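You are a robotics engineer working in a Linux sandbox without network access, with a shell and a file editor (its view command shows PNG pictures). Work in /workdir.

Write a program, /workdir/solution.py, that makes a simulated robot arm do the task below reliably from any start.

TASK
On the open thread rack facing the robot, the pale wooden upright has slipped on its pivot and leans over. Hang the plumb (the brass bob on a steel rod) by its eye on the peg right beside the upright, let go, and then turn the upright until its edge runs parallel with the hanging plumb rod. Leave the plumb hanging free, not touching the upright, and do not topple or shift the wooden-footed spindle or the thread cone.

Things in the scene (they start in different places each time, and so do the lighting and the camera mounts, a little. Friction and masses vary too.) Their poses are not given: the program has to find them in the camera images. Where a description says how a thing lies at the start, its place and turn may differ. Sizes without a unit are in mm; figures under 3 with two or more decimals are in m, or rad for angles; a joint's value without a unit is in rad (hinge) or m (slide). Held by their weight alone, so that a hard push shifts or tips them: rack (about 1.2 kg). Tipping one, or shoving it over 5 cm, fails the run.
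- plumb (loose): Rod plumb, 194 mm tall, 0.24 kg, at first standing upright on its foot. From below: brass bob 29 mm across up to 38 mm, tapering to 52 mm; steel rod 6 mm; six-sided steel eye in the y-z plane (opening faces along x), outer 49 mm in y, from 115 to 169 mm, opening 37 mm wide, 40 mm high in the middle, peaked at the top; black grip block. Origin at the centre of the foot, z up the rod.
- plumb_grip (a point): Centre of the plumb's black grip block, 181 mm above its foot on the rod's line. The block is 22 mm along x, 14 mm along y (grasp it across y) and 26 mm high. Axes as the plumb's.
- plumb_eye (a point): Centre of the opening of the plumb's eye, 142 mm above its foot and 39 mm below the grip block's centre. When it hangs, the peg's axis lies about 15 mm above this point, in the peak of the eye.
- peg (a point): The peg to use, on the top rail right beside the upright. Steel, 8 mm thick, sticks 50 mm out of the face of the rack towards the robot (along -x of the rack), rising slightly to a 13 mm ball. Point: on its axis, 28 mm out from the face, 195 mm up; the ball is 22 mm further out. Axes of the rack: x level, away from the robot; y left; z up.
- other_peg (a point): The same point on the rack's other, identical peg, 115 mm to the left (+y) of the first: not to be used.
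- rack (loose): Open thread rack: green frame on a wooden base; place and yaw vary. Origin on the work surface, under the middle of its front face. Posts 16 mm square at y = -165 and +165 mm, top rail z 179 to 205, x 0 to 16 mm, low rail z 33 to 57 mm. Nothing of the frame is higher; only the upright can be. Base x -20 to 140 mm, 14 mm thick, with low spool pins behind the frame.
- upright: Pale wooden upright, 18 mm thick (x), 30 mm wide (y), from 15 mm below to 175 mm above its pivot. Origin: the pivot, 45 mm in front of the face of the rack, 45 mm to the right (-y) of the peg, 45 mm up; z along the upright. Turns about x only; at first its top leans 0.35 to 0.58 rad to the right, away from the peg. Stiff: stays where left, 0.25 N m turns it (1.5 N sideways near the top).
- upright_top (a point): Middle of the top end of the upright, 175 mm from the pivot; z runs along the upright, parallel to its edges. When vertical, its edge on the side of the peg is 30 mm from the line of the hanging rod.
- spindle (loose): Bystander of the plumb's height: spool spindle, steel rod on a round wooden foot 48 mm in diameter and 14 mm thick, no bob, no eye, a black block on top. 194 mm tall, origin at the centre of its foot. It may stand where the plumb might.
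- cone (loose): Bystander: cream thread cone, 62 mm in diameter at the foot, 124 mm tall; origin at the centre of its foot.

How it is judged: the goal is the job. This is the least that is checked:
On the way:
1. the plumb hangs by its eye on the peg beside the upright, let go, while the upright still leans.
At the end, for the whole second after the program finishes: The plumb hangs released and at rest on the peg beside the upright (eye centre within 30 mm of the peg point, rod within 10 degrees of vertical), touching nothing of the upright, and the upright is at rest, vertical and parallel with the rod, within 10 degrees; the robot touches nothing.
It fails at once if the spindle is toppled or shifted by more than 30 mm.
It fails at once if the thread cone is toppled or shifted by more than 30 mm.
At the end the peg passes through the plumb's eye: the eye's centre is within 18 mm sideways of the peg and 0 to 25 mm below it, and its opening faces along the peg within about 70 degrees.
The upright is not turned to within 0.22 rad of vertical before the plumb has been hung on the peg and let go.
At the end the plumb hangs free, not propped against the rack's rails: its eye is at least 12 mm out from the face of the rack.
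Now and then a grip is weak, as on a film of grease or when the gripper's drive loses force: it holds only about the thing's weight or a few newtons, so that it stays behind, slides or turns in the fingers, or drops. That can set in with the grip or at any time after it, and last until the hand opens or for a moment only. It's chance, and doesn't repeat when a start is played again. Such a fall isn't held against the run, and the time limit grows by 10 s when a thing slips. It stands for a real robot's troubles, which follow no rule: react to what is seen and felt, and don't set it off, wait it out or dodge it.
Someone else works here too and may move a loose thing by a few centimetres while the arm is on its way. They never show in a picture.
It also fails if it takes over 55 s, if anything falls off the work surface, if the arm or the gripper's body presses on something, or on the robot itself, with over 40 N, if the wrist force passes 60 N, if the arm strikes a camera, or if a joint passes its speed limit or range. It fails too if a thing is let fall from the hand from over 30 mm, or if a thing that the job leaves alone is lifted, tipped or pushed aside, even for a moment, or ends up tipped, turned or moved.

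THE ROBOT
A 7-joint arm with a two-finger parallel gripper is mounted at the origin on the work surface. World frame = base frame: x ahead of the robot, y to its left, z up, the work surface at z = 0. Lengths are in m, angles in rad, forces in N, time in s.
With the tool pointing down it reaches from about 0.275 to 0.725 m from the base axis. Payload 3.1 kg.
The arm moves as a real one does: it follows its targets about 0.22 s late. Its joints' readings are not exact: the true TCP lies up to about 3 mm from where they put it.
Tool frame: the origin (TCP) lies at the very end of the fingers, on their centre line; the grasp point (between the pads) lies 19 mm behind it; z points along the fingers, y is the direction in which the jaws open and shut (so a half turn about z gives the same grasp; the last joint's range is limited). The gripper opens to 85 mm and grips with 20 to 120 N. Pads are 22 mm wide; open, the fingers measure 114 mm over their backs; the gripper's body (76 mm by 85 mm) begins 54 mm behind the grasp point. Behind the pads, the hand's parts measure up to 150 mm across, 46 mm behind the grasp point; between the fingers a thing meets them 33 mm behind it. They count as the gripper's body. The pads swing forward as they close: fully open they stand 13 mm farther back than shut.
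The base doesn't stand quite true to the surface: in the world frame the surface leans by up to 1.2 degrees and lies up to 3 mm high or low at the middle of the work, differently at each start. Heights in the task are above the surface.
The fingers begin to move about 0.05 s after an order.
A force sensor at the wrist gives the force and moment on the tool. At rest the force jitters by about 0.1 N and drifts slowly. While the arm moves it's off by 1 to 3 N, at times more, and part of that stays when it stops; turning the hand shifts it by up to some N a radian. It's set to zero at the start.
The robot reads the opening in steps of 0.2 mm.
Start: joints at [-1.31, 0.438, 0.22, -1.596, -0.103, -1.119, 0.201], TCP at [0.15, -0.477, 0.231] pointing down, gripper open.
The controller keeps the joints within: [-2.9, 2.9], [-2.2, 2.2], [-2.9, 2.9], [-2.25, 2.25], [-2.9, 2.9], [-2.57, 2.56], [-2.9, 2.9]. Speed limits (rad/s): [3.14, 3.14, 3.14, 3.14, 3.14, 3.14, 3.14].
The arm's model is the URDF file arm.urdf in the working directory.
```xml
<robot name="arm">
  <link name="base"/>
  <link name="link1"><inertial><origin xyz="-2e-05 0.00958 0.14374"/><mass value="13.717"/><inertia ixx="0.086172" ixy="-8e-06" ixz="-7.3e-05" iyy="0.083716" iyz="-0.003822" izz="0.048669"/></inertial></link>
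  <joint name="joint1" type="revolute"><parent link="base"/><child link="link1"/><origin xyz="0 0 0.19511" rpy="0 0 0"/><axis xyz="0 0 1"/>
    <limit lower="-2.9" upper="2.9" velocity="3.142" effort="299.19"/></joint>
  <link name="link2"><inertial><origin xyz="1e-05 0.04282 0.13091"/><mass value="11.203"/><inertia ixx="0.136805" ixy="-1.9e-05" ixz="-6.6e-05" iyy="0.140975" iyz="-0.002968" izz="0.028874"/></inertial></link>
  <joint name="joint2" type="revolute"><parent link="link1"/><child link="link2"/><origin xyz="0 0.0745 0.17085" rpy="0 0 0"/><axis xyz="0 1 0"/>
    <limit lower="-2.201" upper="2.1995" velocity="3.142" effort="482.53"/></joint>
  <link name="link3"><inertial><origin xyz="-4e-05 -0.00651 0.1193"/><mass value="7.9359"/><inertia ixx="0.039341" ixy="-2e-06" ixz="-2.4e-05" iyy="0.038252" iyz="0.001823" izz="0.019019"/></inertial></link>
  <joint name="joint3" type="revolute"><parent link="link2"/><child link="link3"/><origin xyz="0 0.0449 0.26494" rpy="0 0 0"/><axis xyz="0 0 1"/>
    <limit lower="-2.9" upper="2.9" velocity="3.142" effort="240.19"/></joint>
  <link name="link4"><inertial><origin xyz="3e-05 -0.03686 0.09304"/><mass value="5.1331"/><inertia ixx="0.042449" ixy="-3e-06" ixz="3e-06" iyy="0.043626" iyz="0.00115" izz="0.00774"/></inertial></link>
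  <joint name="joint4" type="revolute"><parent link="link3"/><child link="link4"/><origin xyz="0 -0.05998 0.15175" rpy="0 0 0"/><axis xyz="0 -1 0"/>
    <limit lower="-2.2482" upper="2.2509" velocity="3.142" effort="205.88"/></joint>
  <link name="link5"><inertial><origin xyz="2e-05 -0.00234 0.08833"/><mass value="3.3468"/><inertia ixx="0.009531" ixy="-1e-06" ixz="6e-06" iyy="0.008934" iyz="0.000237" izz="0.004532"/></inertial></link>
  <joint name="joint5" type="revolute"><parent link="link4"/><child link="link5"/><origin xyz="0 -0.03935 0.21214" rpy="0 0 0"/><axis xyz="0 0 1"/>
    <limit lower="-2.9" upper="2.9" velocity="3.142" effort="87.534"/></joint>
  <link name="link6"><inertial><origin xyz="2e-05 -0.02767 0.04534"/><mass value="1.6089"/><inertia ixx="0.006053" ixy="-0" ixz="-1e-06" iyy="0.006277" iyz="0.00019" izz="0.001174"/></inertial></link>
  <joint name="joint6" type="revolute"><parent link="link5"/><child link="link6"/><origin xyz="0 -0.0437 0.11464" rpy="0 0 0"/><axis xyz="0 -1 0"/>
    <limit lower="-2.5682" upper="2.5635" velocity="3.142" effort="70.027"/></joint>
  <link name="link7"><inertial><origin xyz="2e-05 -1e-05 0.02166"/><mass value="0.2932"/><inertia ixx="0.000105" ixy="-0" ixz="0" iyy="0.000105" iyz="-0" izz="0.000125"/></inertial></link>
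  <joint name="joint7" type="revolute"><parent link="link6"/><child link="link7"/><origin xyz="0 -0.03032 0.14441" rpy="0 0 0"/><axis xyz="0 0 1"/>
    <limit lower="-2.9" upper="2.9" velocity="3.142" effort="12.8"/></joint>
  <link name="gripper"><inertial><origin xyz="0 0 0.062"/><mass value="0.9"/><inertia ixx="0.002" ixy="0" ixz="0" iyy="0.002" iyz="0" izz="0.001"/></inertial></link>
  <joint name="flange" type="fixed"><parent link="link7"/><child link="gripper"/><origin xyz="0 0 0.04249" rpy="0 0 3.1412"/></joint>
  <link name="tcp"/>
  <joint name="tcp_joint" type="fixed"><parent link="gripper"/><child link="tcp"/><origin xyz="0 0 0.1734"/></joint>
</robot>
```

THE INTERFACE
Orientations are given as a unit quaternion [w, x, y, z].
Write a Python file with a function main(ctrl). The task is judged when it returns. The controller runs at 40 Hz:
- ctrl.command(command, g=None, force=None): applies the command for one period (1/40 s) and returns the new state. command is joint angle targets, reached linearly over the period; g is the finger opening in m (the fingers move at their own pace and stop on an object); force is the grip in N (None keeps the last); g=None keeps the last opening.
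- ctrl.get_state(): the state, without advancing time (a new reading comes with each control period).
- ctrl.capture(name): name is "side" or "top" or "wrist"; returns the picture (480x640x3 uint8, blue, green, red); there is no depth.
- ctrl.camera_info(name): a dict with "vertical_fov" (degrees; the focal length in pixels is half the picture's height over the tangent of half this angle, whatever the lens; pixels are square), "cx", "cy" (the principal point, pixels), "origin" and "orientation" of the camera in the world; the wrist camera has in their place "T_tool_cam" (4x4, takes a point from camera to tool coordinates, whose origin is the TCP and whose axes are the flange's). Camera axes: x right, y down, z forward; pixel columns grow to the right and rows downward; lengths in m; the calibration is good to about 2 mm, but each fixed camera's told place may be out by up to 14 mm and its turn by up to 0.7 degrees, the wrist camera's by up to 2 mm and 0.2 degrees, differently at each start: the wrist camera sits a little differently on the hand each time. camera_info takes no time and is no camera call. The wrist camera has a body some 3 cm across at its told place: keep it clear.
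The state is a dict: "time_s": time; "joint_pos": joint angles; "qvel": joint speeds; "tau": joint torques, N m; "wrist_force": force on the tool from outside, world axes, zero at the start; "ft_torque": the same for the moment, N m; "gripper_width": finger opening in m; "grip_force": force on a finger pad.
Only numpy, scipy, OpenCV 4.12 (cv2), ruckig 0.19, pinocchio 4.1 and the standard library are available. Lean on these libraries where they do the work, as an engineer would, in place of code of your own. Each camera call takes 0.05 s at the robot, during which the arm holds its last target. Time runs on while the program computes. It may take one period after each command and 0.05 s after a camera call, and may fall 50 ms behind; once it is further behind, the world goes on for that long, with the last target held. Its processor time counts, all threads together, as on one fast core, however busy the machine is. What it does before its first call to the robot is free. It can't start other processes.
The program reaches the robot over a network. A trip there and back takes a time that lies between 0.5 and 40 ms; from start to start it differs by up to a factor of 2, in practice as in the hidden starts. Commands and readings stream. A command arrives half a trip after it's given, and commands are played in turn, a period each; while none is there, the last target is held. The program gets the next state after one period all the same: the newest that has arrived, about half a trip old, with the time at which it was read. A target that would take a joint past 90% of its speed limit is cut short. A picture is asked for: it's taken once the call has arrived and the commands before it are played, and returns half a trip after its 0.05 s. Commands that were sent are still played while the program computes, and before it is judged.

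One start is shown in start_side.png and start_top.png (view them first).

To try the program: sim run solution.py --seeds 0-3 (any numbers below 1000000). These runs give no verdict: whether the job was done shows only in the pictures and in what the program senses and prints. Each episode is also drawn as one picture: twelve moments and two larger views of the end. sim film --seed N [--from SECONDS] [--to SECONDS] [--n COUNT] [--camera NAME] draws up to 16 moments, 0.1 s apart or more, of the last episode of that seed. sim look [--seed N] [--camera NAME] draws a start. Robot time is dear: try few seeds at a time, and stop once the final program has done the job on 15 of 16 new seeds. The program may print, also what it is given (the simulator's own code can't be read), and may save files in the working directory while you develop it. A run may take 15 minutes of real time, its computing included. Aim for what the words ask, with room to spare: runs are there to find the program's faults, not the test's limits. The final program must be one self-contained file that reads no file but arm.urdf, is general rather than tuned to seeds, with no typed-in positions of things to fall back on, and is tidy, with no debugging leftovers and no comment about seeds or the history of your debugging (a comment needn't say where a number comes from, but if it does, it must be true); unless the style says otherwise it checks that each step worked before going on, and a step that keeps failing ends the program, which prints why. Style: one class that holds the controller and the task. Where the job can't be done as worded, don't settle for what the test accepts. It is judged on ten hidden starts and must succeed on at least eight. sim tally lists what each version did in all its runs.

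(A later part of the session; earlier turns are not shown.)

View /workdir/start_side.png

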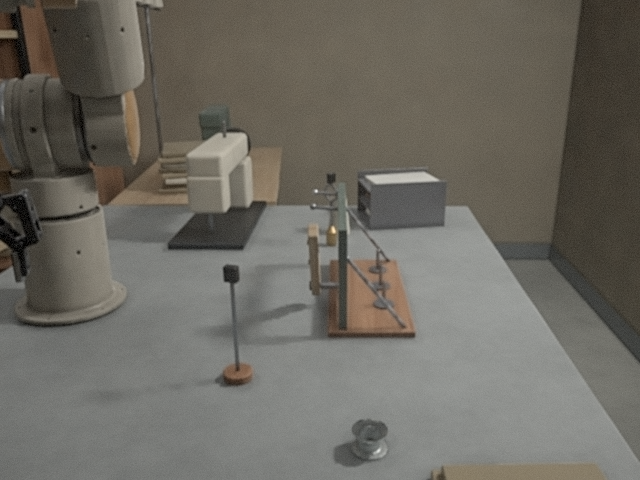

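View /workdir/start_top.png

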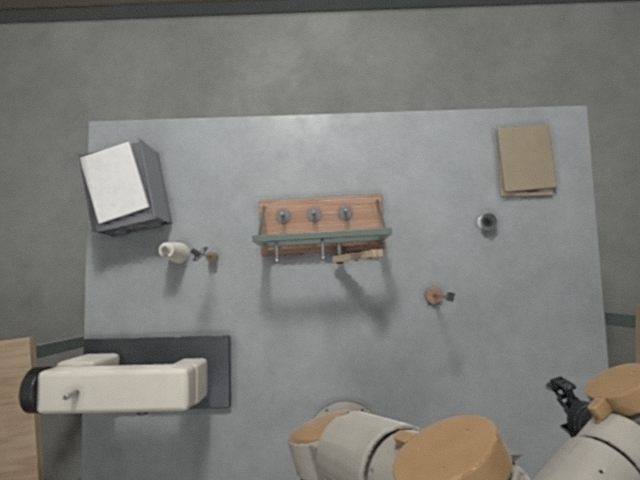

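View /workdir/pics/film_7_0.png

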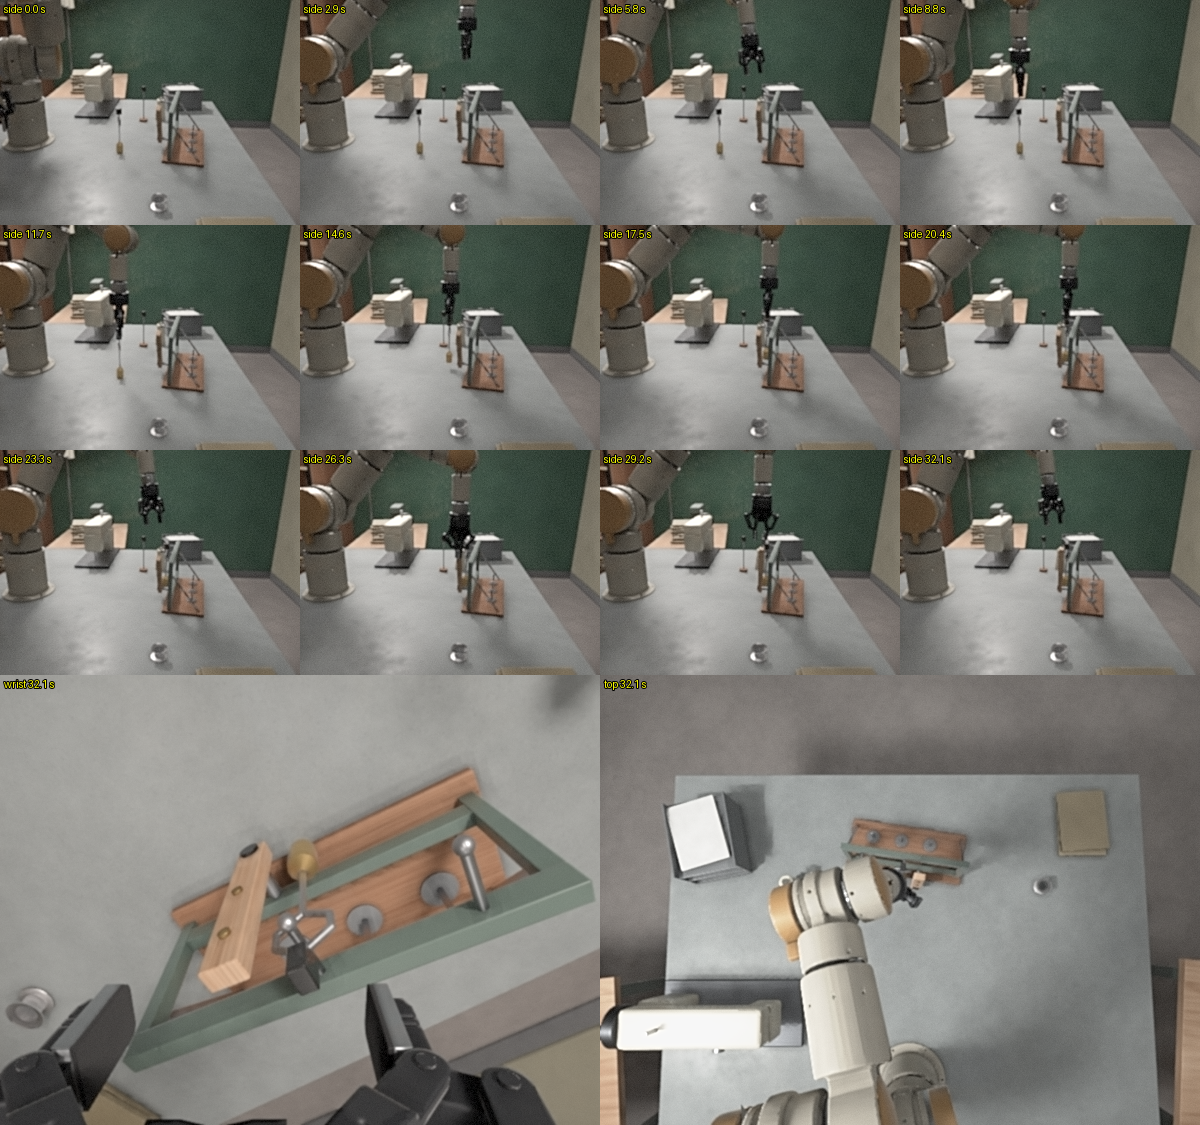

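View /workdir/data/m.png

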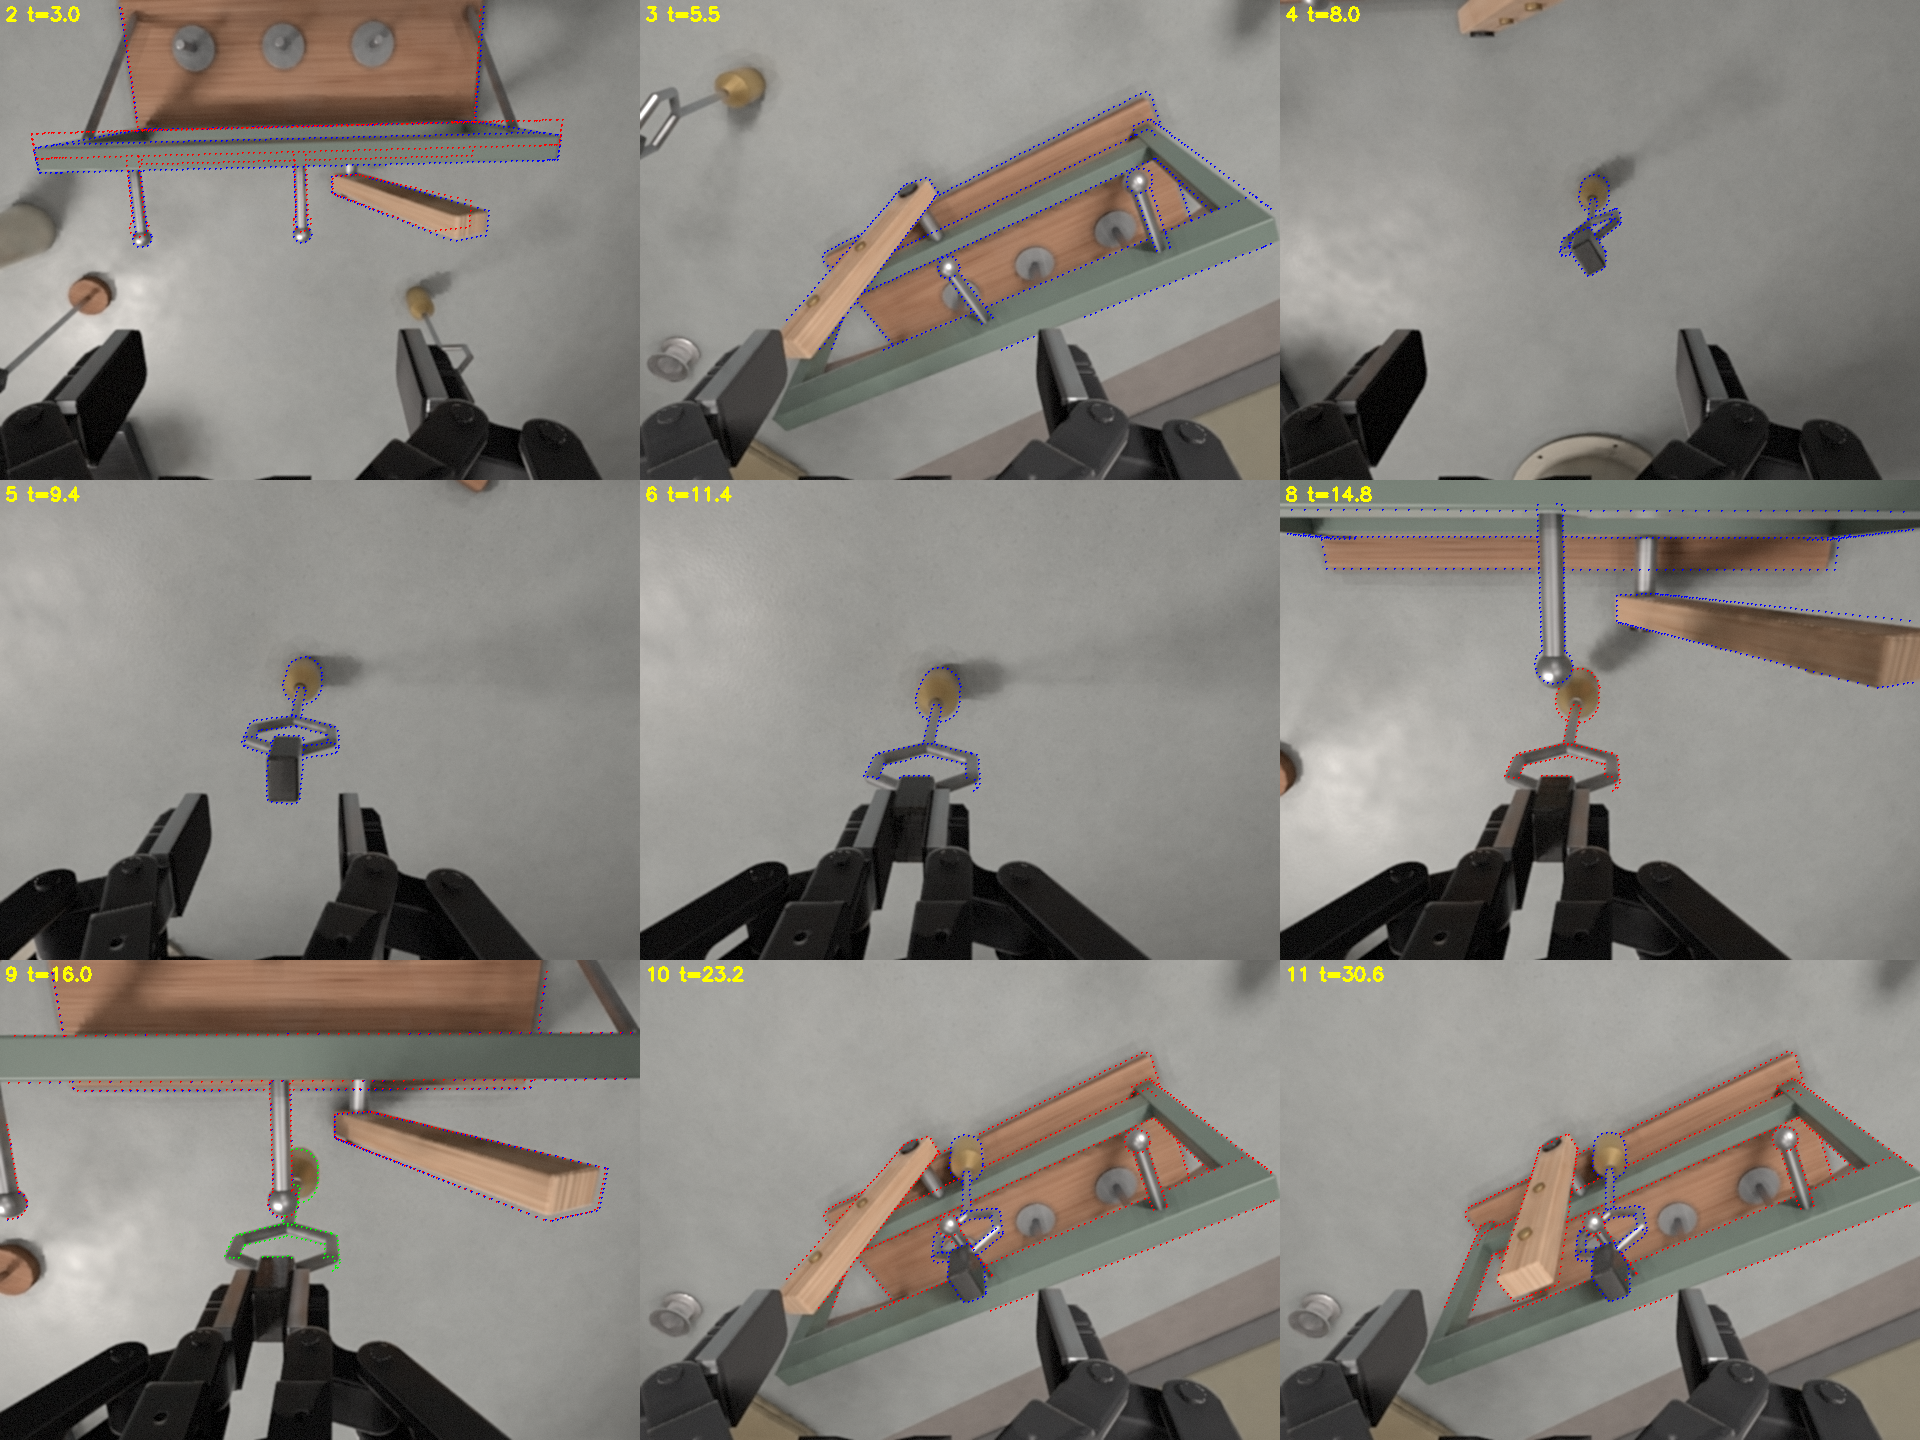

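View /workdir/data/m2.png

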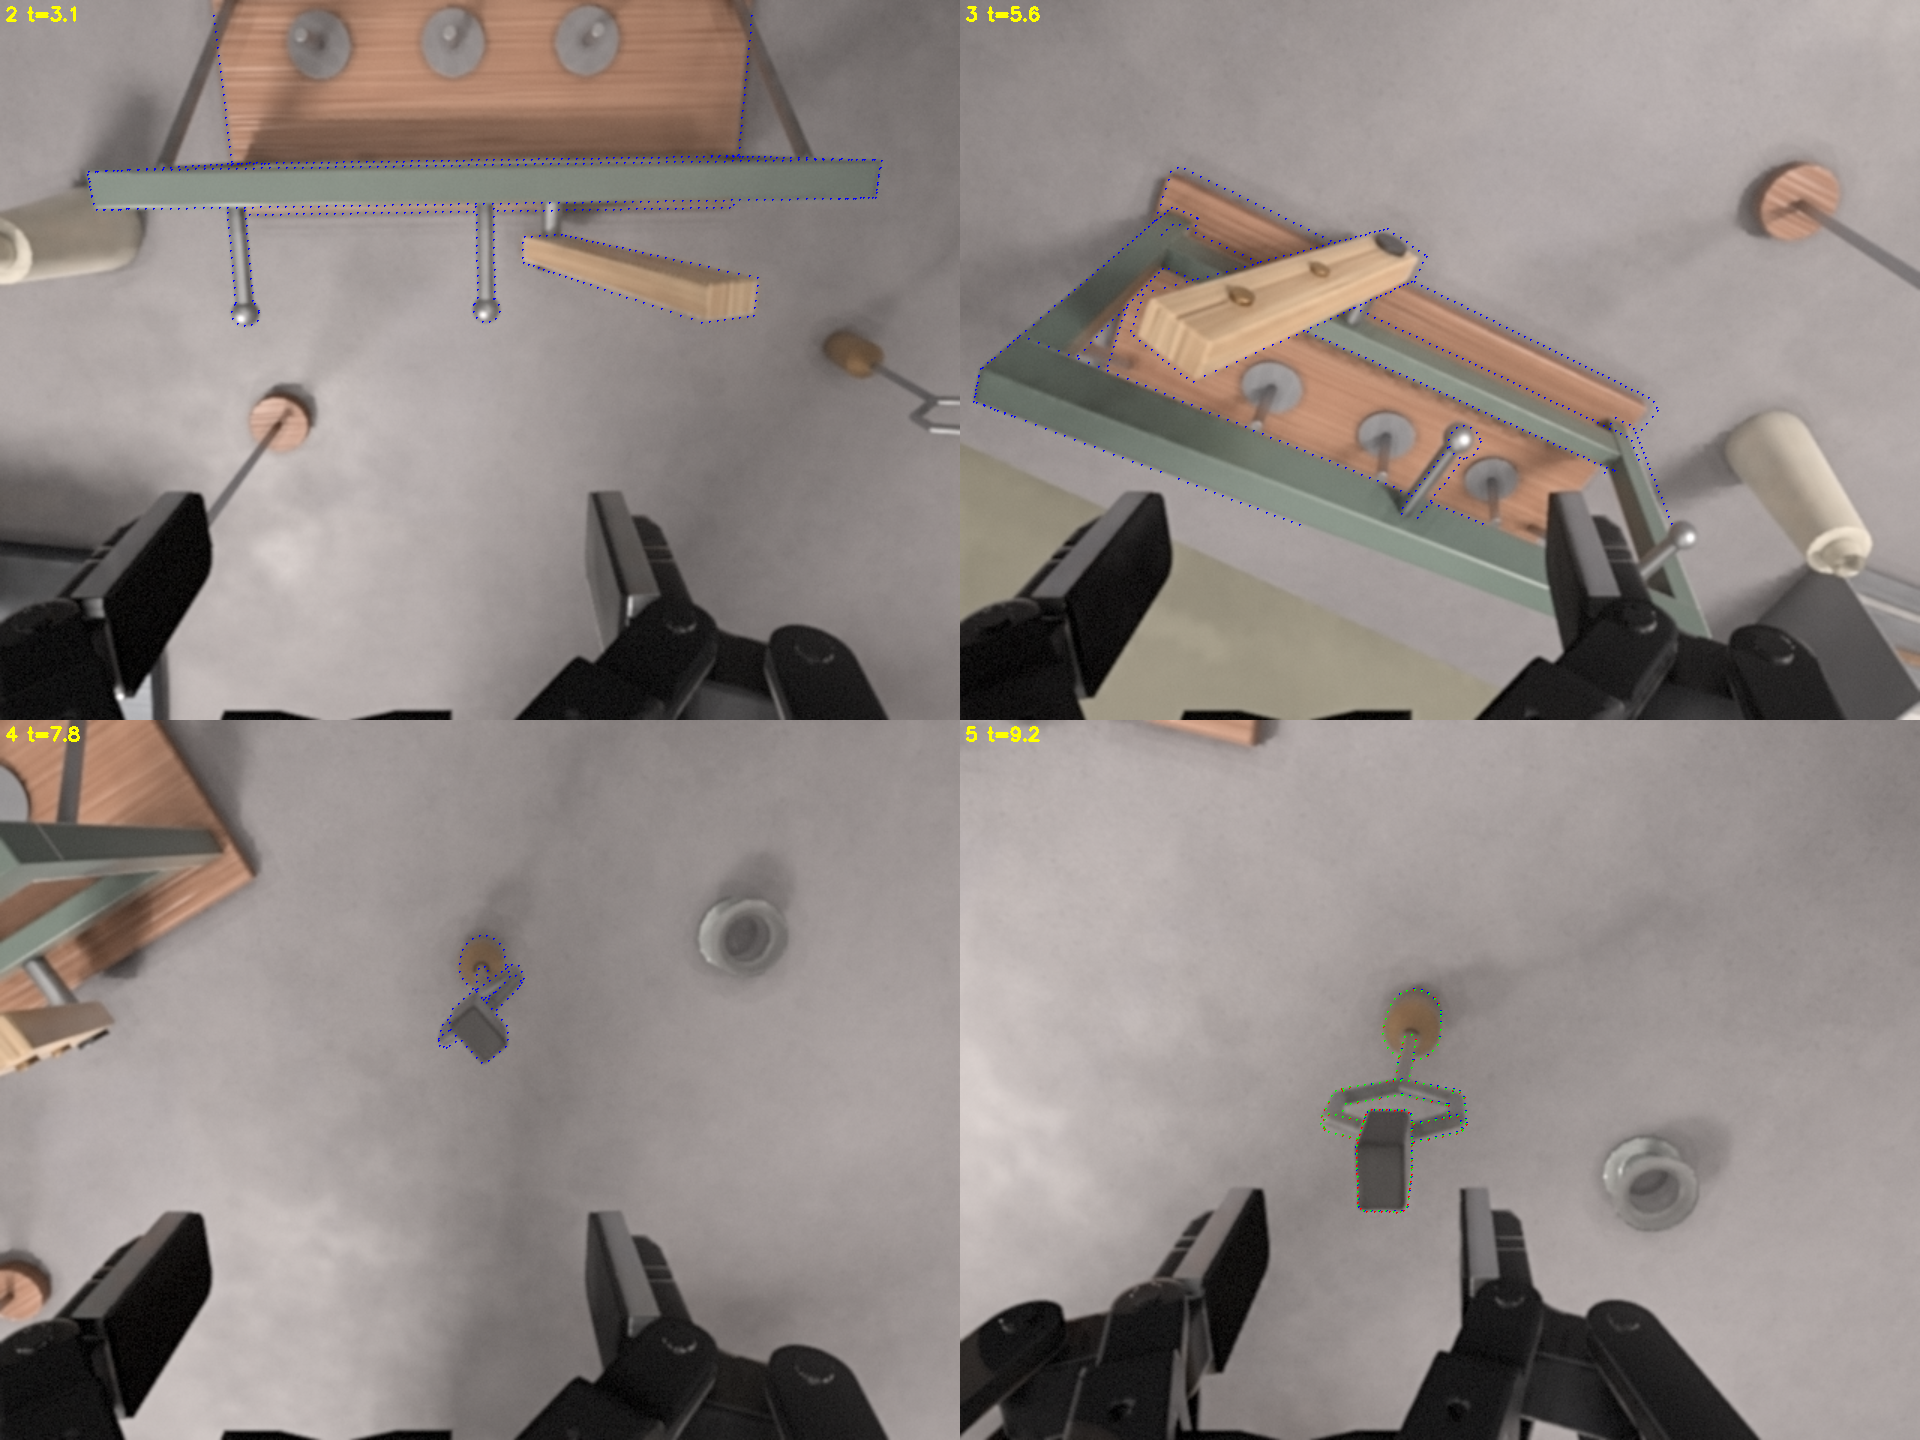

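```bash
cd /workdir; cat > dev/forces.py <<'E'
import sys,pickle,numpy as np
sys.path.insert(0,'/workdir');import pinocchio as pin
M=pin.buildModelFromUrdf('/workdir/arm.urdf');D=M.createData();F=M.getFrameId('tcp')
def fk(q):
    pin.framesForwardKinematics(M,D,np.asarray(q));return D.oMf[F].translation.copy()*1000
log=pickle.load(open(sys.argv[1],'rb'))[1];a,b,n=float(sys.argv[2]),float(sys.argv[3]),int(sys.argv[4])
np.set_printoptions(suppress=True)
for q,g,s in [l for l in log if a<=l[2]['time_s']<=b][::n]:
    print('%.2f'%s['time_s'],fk(q).round(1),fk(s['joint_pos']).round(1),s['wrist_force'].round(1),s['ft_torque'].round(2),'w%.1f g%.0f'%(s['gripper_width']*1000,s['grip_force']))
E
python3 dev/forces.py data/run_18186392.pkl 10.5 21 4; echo; python3 dev/forces.py data/run_18186392.pkl 25 29.5 3
```

```text
10.51 [418.1 -86.9 181.7] [418.8 -86.9 196.2] [-5.1 -3.5  0.4] [-0.1   0.17  0.05] w46.0 g0
10.61 [418.1 -86.9 180.1] [418.2 -86.8 189.4] [-4.8 -3.8 -0.1] [-0.11  0.16  0.05] w46.0 g0
10.71 [418.1 -86.9 180. ] [417.8 -86.8 184.1] [-5.  -3.5  0.3] [-0.1   0.18  0.05] w46.0 g0
10.81 [418.1 -86.9 180. ] [417.8 -86.8 181.5] [-5.5 -3.4  0.1] [-0.1   0.18  0.06] w46.0 g0
10.91 [418.1 -86.9 180. ] [418.2 -86.9 180.7] [-4.9 -3.1  0. ] [-0.1   0.17  0.05] w46.0 g0
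11.01 [418.1 -86.9 180. ] [418.3 -86.9 180.5] [-5.1 -3.  -0.2] [-0.11  0.16  0.05] w41.2 g0
11.11 [418.1 -86.9 180. ] [418.3 -86.9 180.3] [-5.3 -3.1 -0.3] [-0.11  0.17  0.05] w26.5 g0
11.21 [418.1 -86.9 180. ] [418.4 -87.  180.4] [-7.7 -4.2  4.2] [-0.12  0.44  0.05] w12.3 g62
11.31 [418.1 -86.9 180. ] [418.8 -87.  180.4] [-5.1 -3.5  6.2] [-0.12  0.04  0.05] w12.3 g62
11.49 [418.1 -86.9 180.5] [418.8 -87.  180.4] [-5.  -3.2  4.7] [-0.12  0.03  0.05] w12.3 g62
11.59 [418.2 -86.9 183.9] [418.8 -87.  180.4] [-5.  -3.1  4.8] [-0.13  0.03  0.05] w12.3 g62
11.69 [418.3 -87.  190.6] [418.8 -87.  180.4] [-5.1 -3.2  4.7] [-0.14  0.02  0.05] w12.3 g62
11.79 [418.4 -87.  198.3] [417.  -86.8 180.4] [-3.4 -3.6 -0.8] [-0.13 -0.27  0.05] w12.3 g61
11.89 [418.5 -87.1 204.4] [413.5 -86.2 184. ] [-5.5 -4.1 -3.3] [-0.11  0.24  0.05] w12.3 g61
11.99 [418.6 -87.1 206.8] [417.  -86.4 193. ] [-4.7 -3.1 -2.1] [-0.1   0.1   0.05] w12.3 g61
12.09 [418.6 -87.1 207. ] [418.5 -86.5 200.5] [-4.5 -2.8 -1.6] [-0.09  0.13  0.05] w12.3 g61
12.19 [418.6 -87.1 207. ] [418.6 -86.6 204.3] [-5.1 -3.4 -2. ] [-0.12  0.16  0.05] w12.3 g61
12.42 [418.6 -87.1 207. ] [418.3 -86.5 206.2] [-5.7 -2.7 -2.1] [-0.1   0.18  0.05] w12.3 g61
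12.52 [419.4 -86.  207. ] [418.4 -86.5 206.5] [-5.1 -2.7 -2.1] [-0.1   0.16  0.05] w12.3 g61
12.62 [423.1 -81.2 207.1] [418.5 -86.5 206.7] [-5.2 -2.8 -1.8] [-0.1   0.17  0.05] w12.3 g61
12.72 [430.2 -72.1 207.4] [419.3 -86.6 207.2] [-5.6 -3.3 -2.4] [-0.11  0.19  0.05] w12.3 g61
12.82 [440.6 -58.7 207.7] [422.6 -84.  209.3] [-6.2 -4.1 -2.1] [-0.19  0.25  0.05] w12.3 g61
12.92 [453.2 -42.5 208.1] [429.4 -75.9 210. ] [-5.6 -4.2 -2.4] [-0.18  0.21  0.05] w12.3 g61
13.02 [466.  -25.8 208.5] [438.2 -63.8 209.2] [-4.9 -5.1 -2.7] [-0.17  0.21  0.05] w12.3 g61
13.12 [478.8  -9.3 208.9] [449.5 -48.8 208.7] [-6.2 -2.5 -1.6] [-0.11  0.18  0.05] w12.3 g61
13.22 [489.9   5.  209.3] [461.8 -33.  209. ] [-5.5 -3.5 -1.4] [-0.11  0.16  0.05] w12.3 g61
13.32 [497.8  15.2 209.5] [474.3 -16.9 209.3] [-4.9 -3.5 -1.9] [-0.08  0.16  0.05] w12.3 g61
13.42 [502.4  21.1 209.7] [485.6  -2.2 209.4] [-4.3 -1.8 -1.7] [-0.04  0.13  0.05] w12.3 g61
13.52 [503.8  22.9 209.7] [494.3   9.4 209.4] [-5.4 -1.5 -1.9] [-0.04  0.12  0.05] w12.3 g61
13.62 [503.9  23.  209.7] [499.7  16.8 209.4] [-5.1 -2.4 -2.8] [-0.04  0.12  0.04] w12.3 g61
13.72 [504.8  23.1 209.7] [502.1  20.3 209.5] [-5.1 -2.5 -2.3] [-0.06  0.13  0.05] w12.3 g61
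13.82 [507.6  23.4 209.6] [503.   21.6 209.7] [-5.3 -3.3 -2.1] [-0.09  0.17  0.05] w12.3 g61
13.92 [512.5  23.9 209.5] [504.3  22.1 209.9] [-6.  -3.5 -2.1] [-0.11  0.2   0.05] w12.3 g61
14.02 [519.   24.5 209.4] [506.9  22.6 209.9] [-5.8 -2.9 -1.9] [-0.1   0.18  0.05] w12.3 g61
14.12 [525.5  25.1 209.3] [511.   23.2 209.8] [-5.1 -2.7 -1.6] [-0.1   0.19  0.05] w12.3 g61
14.22 [530.4  25.6 209.2] [516.6  24.1 209.6] [-4.7 -2.5 -2.1] [-0.08  0.17  0.05] w12.3 g61
14.32 [533.3  25.9 209.2] [522.5  25.  209.3] [-5.  -2.  -1.5] [-0.07  0.14  0.04] w12.3 g61
14.42 [534.2  26.  209.2] [527.6  25.8 208.9] [-4.1 -2.  -2.2] [-0.06  0.12  0.04] w12.3 g61
14.52 [534.2  26.  209.2] [531.   26.3 208.7] [-4.2 -1.2 -1.6] [-0.05  0.12  0.04] w12.3 g61
14.62 [534.2  26.  209.2] [532.7  26.5 208.6] [-4.4 -1.9 -2.2] [-0.06  0.13  0.03] w12.3 g61
14.72 [534.2  26.  209.2] [533.4  26.6 208.8] [-4.6 -1.6 -2.2] [-0.05  0.14  0.03] w12.3 g61
15.02 [534.3  26.  209.2] [533.9  26.7 209.1] [-4.6 -1.5 -2.2] [-0.04  0.14  0.03] w12.3 g61
15.12 [536.   25.7 210.8] [534.1  26.3 209.1] [-4.6 -1.6 -1.9] [-0.07  0.14  0.02] w12.3 g61
15.22 [541.3  24.9 215.8] [534.2  26.3 209.3] [-4.7 -1.6 -2.1] [-0.06  0.16  0.03] w12.3 g61
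15.32 [549.1  23.7 223. ] [535.5  26.3 210.8] [-5.2 -1.8 -2.7] [-0.06  0.2   0.03] w12.3 g61
15.42 [556.5  22.5 229.9] [539.9  26.8 214.9] [-5.1 -1.9 -1.6] [-0.05  0.19  0.03] w12.3 g61
15.52 [560.9  21.8 234. ] [546.8  27.4 220.9] [-5.3 -1.4 -2. ] [-0.    0.16  0.03] w12.3 g61
15.62 [561.9  21.7 235. ] [553.8  26.5 227. ] [-2.7 -1.7 -1.2] [-0.06  0.1   0.03] w12.3 g61
15.72 [561.9  21.7 235. ] [558.9  25.7 231.3] [-3.5 -1.  -1.1] [-0.01  0.07  0.03] w12.3 g61
15.82 [561.9  21.7 235. ] [560.7  24.2 233.3] [-4.4 -1.5 -2.1] [-0.06  0.14  0.04] w12.3 g61
15.92 [561.9  21.7 235. ] [561.1  23.1 234.1] [-4.5 -1.1 -2.3] [-0.04  0.15  0.04] w12.3 g61
16.21 [562.1  21.6 235. ] [561.8  22.  234.9] [-4.6 -1.4 -2.2] [-0.04  0.16  0.03] w12.3 g61
16.31 [564.6  21.3 235. ] [561.8  21.9 234.9] [-4.7 -1.5 -2. ] [-0.04  0.15  0.04] w12.3 g61
16.41 [570.6  20.4 234.9] [562.2  21.8 235. ] [-5.1 -1.5 -1.9] [-0.04  0.18  0.04] w12.3 g61
16.51 [578.3  19.3 234.8] [564.3  21.3 235.2] [-4.6 -1.  -1.9] [-0.04  0.2   0.03] w12.3 g61
16.61 [586.1  18.2 234.6] [569.3  20.6 235.2] [-4.7 -1.4 -2.1] [-0.03  0.18  0.04] w12.3 g61
16.71 [593.9  17.1 234.5] [576.1  19.6 234.8] [-4.9 -0.8 -2. ] [-0.03  0.16  0.03] w12.3 g61
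16.81 [601.2  16.1 234.4] [583.4  18.5 234.3] [-4.2 -1.3 -1.7] [-0.03  0.14  0.03] w12.3 g61
16.91 [605.4  15.5 234.4] [591.   17.5 234. ] [-3.9 -1.9 -2.3] [-0.05  0.13  0.02] w12.3 g61
17.01 [606.4  15.3 234.4] [598.   16.4 233.6] [-4.  -2.4 -1.6] [-0.05  0.1   0.03] w12.3 g61
17.11 [606.4  15.3 234.2] [602.8  15.7 233.2] [-4.1 -1.3 -1.2] [-0.04  0.09  0.03] w12.3 g61
17.21 [606.3  15.4 231.9] [604.9  15.4 233.5] [-4.3 -1.6 -2.4] [-0.03  0.13  0.03] w12.3 g61
17.31 [606.3  15.4 227.8] [605.8  15.5 233.8] [-4.5 -1.6 -2. ] [-0.03  0.12  0.04] w12.3 g61
17.41 [606.2  15.4 224.9] [605.5  15.4 232.9] [-4.5 -1.8 -2.3] [-0.04  0.15  0.03] w12.3 g61
17.51 [606.2  15.4 224.4] [607.2  15.6 231.1] [-3.8 -1.9 -2.4] [-0.07  0.01  0.03] w12.3 g61
17.61 [606.2  15.4 224.4] [606.5  15.6 227.4] [-4.6 -0.8 -2.9] [-0.03  0.17  0.04] w12.3 g61
17.71 [606.2  15.4 224.4] [606.   15.5 225.4] [-5.1 -1.5 -2.3] [-0.03  0.15  0.04] w12.3 g61
17.81 [606.2  15.4 224.4] [606.3  15.5 225.1] [-4.7 -1.2 -2. ] [-0.02  0.15  0.03] w12.3 g61
17.91 [606.2  15.4 224.4] [606.3  15.5 224.8] [-4.6 -1.1 -2.2] [-0.03  0.15  0.03] w12.3 g61
18.01 [606.2  15.4 224.2] [606.3  15.5 224.7] [-4.6 -1.3 -1.9] [-0.02  0.15  0.04] w12.3 g61
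18.11 [606.2  15.4 223.7] [606.3  15.5 224.6] [-4.5 -1.2 -1.9] [-0.02  0.14  0.03] w12.3 g61
18.21 [606.2  15.4 223.1] [606.3  15.5 224.5] [-4.7 -1.3 -2. ] [-0.02  0.14  0.03] w12.3 g61
18.31 [606.2  15.4 222.5] [606.3  15.5 224.1] [-4.3 -1.7 -1.7] [-0.05  0.13  0.04] w12.3 g61
18.41 [606.2  15.5 221.9] [606.1  15.5 223.1] [-4.5 -1.7 -1.8] [-0.04  0.15  0.03] w12.3 g61
18.51 [606.2  15.5 221.3] [606.1  15.5 222.6] [-4.4 -1.6 -1.7] [-0.04  0.13  0.03] w12.3 g61
18.61 [606.2  15.5 220.7] [606.2  15.5 222.1] [-4.5 -1.5 -1.8] [-0.04  0.14  0.04] w12.3 g61
18.71 [606.2  15.5 220.1] [606.2  15.5 221.5] [-4.5 -1.4 -1.8] [-0.03  0.15  0.03] w12.3 g61
18.81 [606.1  15.5 219.5] [606.2  15.5 220.9] [-4.3 -1.1 -1.8] [-0.03  0.15  0.04] w12.3 g61
18.91 [606.1  15.5 218.9] [606.2  15.5 220.3] [-4.1 -1.8 -2. ] [-0.05  0.14  0.03] w12.3 g61
19.01 [606.1  15.5 218.3] [606.1  15.5 219.7] [-4.4 -1.9 -2.2] [-0.04  0.14  0.03] w12.3 g61
19.11 [606.1  15.5 217.7] [606.1  15.5 219.2] [-4.2 -1.8 -1.8] [-0.03  0.13  0.03] w12.3 g61
19.21 [606.2  15.6 218.8] [606.3  15.6 218.8] [-4.5 -1.   0.4] [0.07 0.17 0.03] w12.3 g61
19.31 [606.2  15.6 218.8] [606.4  15.5 218.6] [-4.5 -0.4  2.8] [0.2  0.19 0.03] w12.3 g62
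19.41 [606.2  15.6 218.8] [606.4  15.4 218.5] [-4.  -0.5  0.9] [0.19 0.04 0.02] w13.7 g11
19.51 [606.2  15.6 218.8] [606.3  15.2 218.4] [-4.1 -1.6 -0.1] [-0.04  0.14  0.03] w15.8 g0
19.61 [606.2  15.6 218.8] [606.3  15.3 218.4] [-4.1 -1.1 -0.2] [-0.02  0.14  0.03] w17.9 g0
19.71 [606.2  15.6 218.8] [606.3  15.2 218.4] [-4.3 -1.3  0.2] [-0.04  0.14  0.03] w30.0 g0
19.81 [606.2  15.6 218.8] [606.3  15.3 218.4] [-4.1 -1.3 -0. ] [-0.03  0.14  0.03] w36.0 g0
19.91 [606.2  15.6 218.9] [606.3  15.2 218.4] [-4.2 -1.4  0.1] [-0.04  0.14  0.03] w36.0 g0
20.01 [606.3  15.5 220.8] [606.3  15.3 218.4] [-4.3 -1.2 -0. ] [-0.03  0.14  0.04] w36.0 g0
20.11 [606.4  15.5 226.9] [606.3  15.2 218.4] [-3.8 -1.4  0.1] [-0.03  0.12  0.03] w36.0 g0
20.21 [606.5  15.4 237. ] [604.7  15.1 218.8] [-4.9 -1.5 -0.4] [-0.04  0.17  0.04] w36.0 g0
20.31 [606.8  15.3 248.4] [604.7  15.1 222.5] [-4.2 -1.2 -0.6] [-0.05  0.14  0.03] w36.0 g0
20.41 [606.9  15.2 257.7] [605.1  15.2 230.3] [-4.5 -1.1 -1.1] [-0.05  0.15  0.03] w36.0 g0
20.51 [607.   15.2 262.7] [606.5  15.3 242.6] [-5.  -1.8 -0.3] [-0.05  0.13  0.03] w36.0 g0
20.61 [607.   15.1 263.8] [607.4  15.3 253.1] [-3.7 -1.2 -0.1] [-0.03  0.15  0.03] w36.0 g0
20.71 [607.   15.2 263.8] [607.5  14.8 259.3] [-4.2 -1.5 -0.4] [-0.04  0.15  0.04] w36.0 g0
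20.81 [606.3  15.4 264.2] [607.2  14.7 261.8] [-5.  -1.5  0.3] [-0.03  0.16  0.03] w48.0 g0
20.91 [604.6  15.9 265.2] [606.7  14.7 262.7] [-4.6 -1.7 -0.8] [-0.05  0.15  0.04] w62.7 g0

25.01 [ 566.8 -141.3  193.7] [ 567.8 -140.3  219.4] [-4.1 -8.5 -0.3] [-0.26  0.12  0.08] w0.0 g0
25.08 [ 566.7 -141.3  189.6] [ 567.2 -140.4  210.2] [-3.3 -6.9 -1.3] [-0.24  0.11  0.08] w0.0 g0
25.16 [ 566.7 -141.3  187.9] [ 566.8 -140.5  202.2] [-3.8 -8.1 -0.1] [-0.25  0.12  0.08] w0.0 g0
25.23 [ 566.7 -141.3  187.7] [ 566.6 -140.5  195.9] [-3.  -8.6 -0.2] [-0.26  0.12  0.08] w0.0 g0
25.31 [ 566.7 -141.1  187.8] [ 566.6 -140.6  191.9] [-3.6 -7.3 -0.1] [-0.24  0.12  0.08] w0.0 g0
25.38 [ 566.9 -139.6  188.3] [ 566.8 -140.6  189.8] [-3.6 -7.3 -0.4] [-0.25  0.1   0.08] w0.0 g0
25.46 [ 567.4 -136.1  189.5] [ 567.  -140.7  189. ] [-3.5 -7.2 -0.2] [-0.25  0.11  0.08] w0.0 g0
25.53 [ 568.2 -130.9  191.4] [ 567.1 -140.7  188.7] [-3.5 -7.5  0.3] [-0.25  0.11  0.08] w0.0 g0
25.61 [ 569.  -125.   193.4] [ 566.8 -140.7  188.6] [-3.2 -7.6 -0. ] [-0.25  0.11  0.08] w0.0 g0
25.68 [ 569.9 -119.2  195.5] [ 566.9 -139.5  188.6] [-4.7 -8.4  0.2] [-0.33  0.15  0.09] w0.0 g0
25.76 [ 570.7 -113.4  197.5] [ 568.2 -134.4  188.7] [-3.6 -7.3  1.1] [-0.27  0.11  0.08] w0.0 g0
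25.83 [ 571.4 -108.6  199.2] [ 568.5 -127.5  189.4] [-3.4 -7.5 -0.3] [-0.24  0.13  0.08] w0.0 g0
25.91 [ 571.8 -105.8  200.2] [ 569.  -121.4  192.2] [-3.1 -9.2  0.5] [-0.67  0.12  0.09] w0.0 g1
25.98 [ 571.9 -104.9  200.5] [ 569.3 -115.6  194.8] [-4.4 -9.3  1.6] [-0.72  0.2   0.09] w0.0 g1
26.06 [ 571.9 -104.9  200.5] [ 569.5 -110.7  196.8] [-4.6 -9.6  1.3] [-0.67  0.24  0.09] w0.0 g1
26.13 [ 572.  -104.4  200.7] [ 570.  -107.7  198.2] [-4.7 -9.3  0.2] [-0.61  0.43  0.11] w-0.0 g1
26.21 [ 572.3 -102.3  201.4] [ 570.5 -106.2  199. ] [-5.5 -9.1 -0.7] [-0.53  0.49  0.1 ] w-0.0 g1
26.28 [572.9 -98.2 202.7] [ 571.  -105.6  199.5] [-5.2 -8.5 -1.1] [-0.52  0.4   0.1 ] w-0.0 g1
26.36 [573.7 -92.7 204.5] [ 571.2 -104.5  200. ] [-5.2 -9.6 -1. ] [-0.56  0.42  0.1 ] w-0.0 g1
26.43 [574.5 -87.  206.4] [ 571.6 -102.3  201. ] [ -5.4 -10.1  -0.6] [-0.59  0.49  0.1 ] w-0.0 g1
26.51 [575.2 -82.3 208. ] [572.3 -98.6 202.5] [-5.5 -9.   0.4] [-0.61  0.57  0.11] w-0.0 g1
26.58 [575.6 -79.6 208.9] [573.3 -93.6 204.4] [-5.6 -9.8  0.7] [-0.62  0.56  0.11] w-0.0 g1
26.66 [575.7 -78.7 209.2] [574.3 -88.3 206.2] [-5.8 -7.7  1.2] [-0.58  0.54  0.1 ] w-0.0 g1
26.73 [575.7 -78.6 209.2] [575.1 -83.9 207.7] [-5.4 -9.4  0.4] [-0.56  0.51  0.1 ] w-0.0 g1
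26.81 [575.8 -78.1 209.3] [575.6 -80.9 208.5] [-5.5 -9.   0.7] [-0.55  0.48  0.1 ] w-0.0 g1
26.88 [576.1 -75.9 209.6] [575.7 -79.7 208.9] [-5.4 -9.   0.7] [-0.58  0.43  0.1 ] w-0.0 g1
26.96 [576.7 -71.6 210.3] [575.8 -79.2 209. ] [-4.9 -9.3  0.7] [-0.6   0.36  0.1 ] w-0.0 g1
27.03 [577.5 -66.  211.2] [575.9 -78.3 209.2] [-4.4 -9.7  1.1] [-0.63  0.29  0.09] w-0.0 g1
27.11 [578.3 -60.1 212.2] [576.2 -76.1 209.8] [-3.6 -9.5  1.4] [-0.68  0.3   0.09] w-0.0 g1
27.18 [579.  -55.2 212.9] [576.9 -72.1 210.6] [-4.4 -9.9  2.3] [-0.66  0.24  0.09] w-0.0 g1
27.26 [579.4 -52.3 213.4] [577.7 -66.9 211.4] [-3.2 -9.4  1.3] [-0.65  0.16  0.08] w-0.0 g1
27.33 [579.6 -51.4 213.5] [578.6 -61.4 212.2] [-3.2 -8.7  1. ] [-0.62  0.1   0.08] w0.0 g1
27.41 [579.6 -51.3 213.6] [579.3 -56.8 212.9] [-3.  -9.   1.6] [-0.59  0.02  0.07] w0.0 g1
27.48 [579.6 -51.3 213.6] [579.6 -53.7 213.2] [-2.9 -8.6  1.6] [-0.58 -0.05  0.07] w0.0 g1
27.56 [579.6 -51.3 213.6] [579.7 -52.4 213.4] [-2.5 -8.8  0.7] [-0.58 -0.1   0.06] w0.0 g1
27.63 [579.6 -51.3 213.6] [579.7 -52.  213.4] [-2.6 -8.7  0.5] [-0.59 -0.11  0.06] w0.0 g1
27.71 [579.5 -51.8 213.6] [579.6 -51.8 213.4] [-2.7 -8.9  0.2] [-0.6  -0.12  0.07] w0.0 g1
27.78 [579.2 -53.8 213.5] [579.5 -51.8 213.4] [-2.5 -8.9 -0. ] [-0.59 -0.13  0.06] w0.0 g1
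27.86 [578.8 -56.8 213.5] [579.5 -51.8 213.4] [-2.8 -8.8  0. ] [-0.55 -0.08  0.07] w0.0 g1
27.93 [578.4 -59.6 213.5] [579.5 -51.8 213.4] [-2.8 -8.8  0.1] [-0.56 -0.09  0.06] w0.0 g1
28.01 [578.2 -61.  213.5] [579.5 -51.8 213.4] [-2.6 -8.8 -0. ] [-0.57 -0.11  0.06] w0.0 g1
28.08 [578.2 -61.2 213.5] [579.2 -52.6 213.4] [-3.3 -6.9 -0.1] [-0.21  0.13  0.08] w0.0 g0
28.16 [578.2 -61.3 213.7] [579.1 -55.7 213.9] [-3.2 -7.5 -0.3] [-0.27  0.11  0.09] w0.0 g0
28.23 [578.2 -61.4 215.4] [578.8 -58.  214. ] [-3.9 -7.5 -0.5] [-0.28  0.12  0.08] w0.0 g0
28.31 [578.2 -61.9 219.3] [578.7 -59.3 214. ] [-3.7 -7.3 -0.1] [-0.25  0.11  0.08] w0.0 g0
28.38 [578.2 -62.5 225.6] [578.4 -60.1 214.2] [-2.7 -7.3 -0.1] [-0.26  0.08  0.07] w0.0 g0
28.46 [578.2 -63.4 234. ] [576.9 -60.6 215.4] [-4.2 -7.5 -1.2] [-0.24  0.12  0.08] w0.0 g0
28.53 [578.2 -64.4 243. ] [576.9 -61.2 219.3] [-4.  -7.9 -0.7] [-0.25  0.11  0.08] w0.0 g0
28.61 [578.2 -65.3 251.3] [577.5 -62.  225.8] [-3.2 -7.5 -1.2] [-0.24  0.1   0.08] w0.0 g0
28.68 [578.3 -66.  257.7] [578.1 -62.9 233.7] [-3.1 -7.1  0. ] [-0.23  0.11  0.08] w0.0 g0
28.76 [578.3 -66.4 261.6] [578.5 -63.9 242. ] [-3.8 -7.3  0.2] [-0.24  0.11  0.07] w0.0 g0
28.83 [578.3 -66.6 263.2] [578.8 -64.8 249.6] [-3.9 -8.4 -0.3] [-0.25  0.12  0.08] w0.0 g0
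28.91 [578.3 -66.6 263.5] [578.9 -65.4 255.5] [-3.5 -7.6  0.4] [-0.25  0.11  0.08] w0.0 g0
28.98 [578.2 -66.4 263.5] [578.8 -65.9 259.3] [-3.1 -7.4  0. ] [-0.27  0.11  0.08] w0.0 g0
29.06 [577.7 -64.6 264.1] [578.5 -66.1 261.3] [-3.5 -7.2  0.2] [-0.26  0.12  0.08] w8.4 g0
29.13 [576.6 -60.5 265.4] [578.2 -66.1 262. ] [-3.2 -7.5  0.2] [-0.26  0.11  0.08] w19.6 g0
29.21 [574.8 -53.8 267.5] [577.8 -66.6 262.6] [-3.7 -7.9 -0.5] [-0.24  0.13  0.08] w30.8 g0
29.28 [572.4 -44.7 270.4] [578.  -67.9 264.6] [-4.4 -9.2 -0.7] [-0.36  0.12  0.08] w42.0 g0
29.36 [569.3 -33.1 274.1] [577.2 -64.3 267.1] [-3.2 -8.8  0.7] [-0.29  0.05  0.08] w53.1 g0
29.43 [565.7 -19.9 278.3] [574.3 -57.9 268.9] [-3.1 -8.6  1.2] [-0.28  0.11  0.07] w64.1 g0
```

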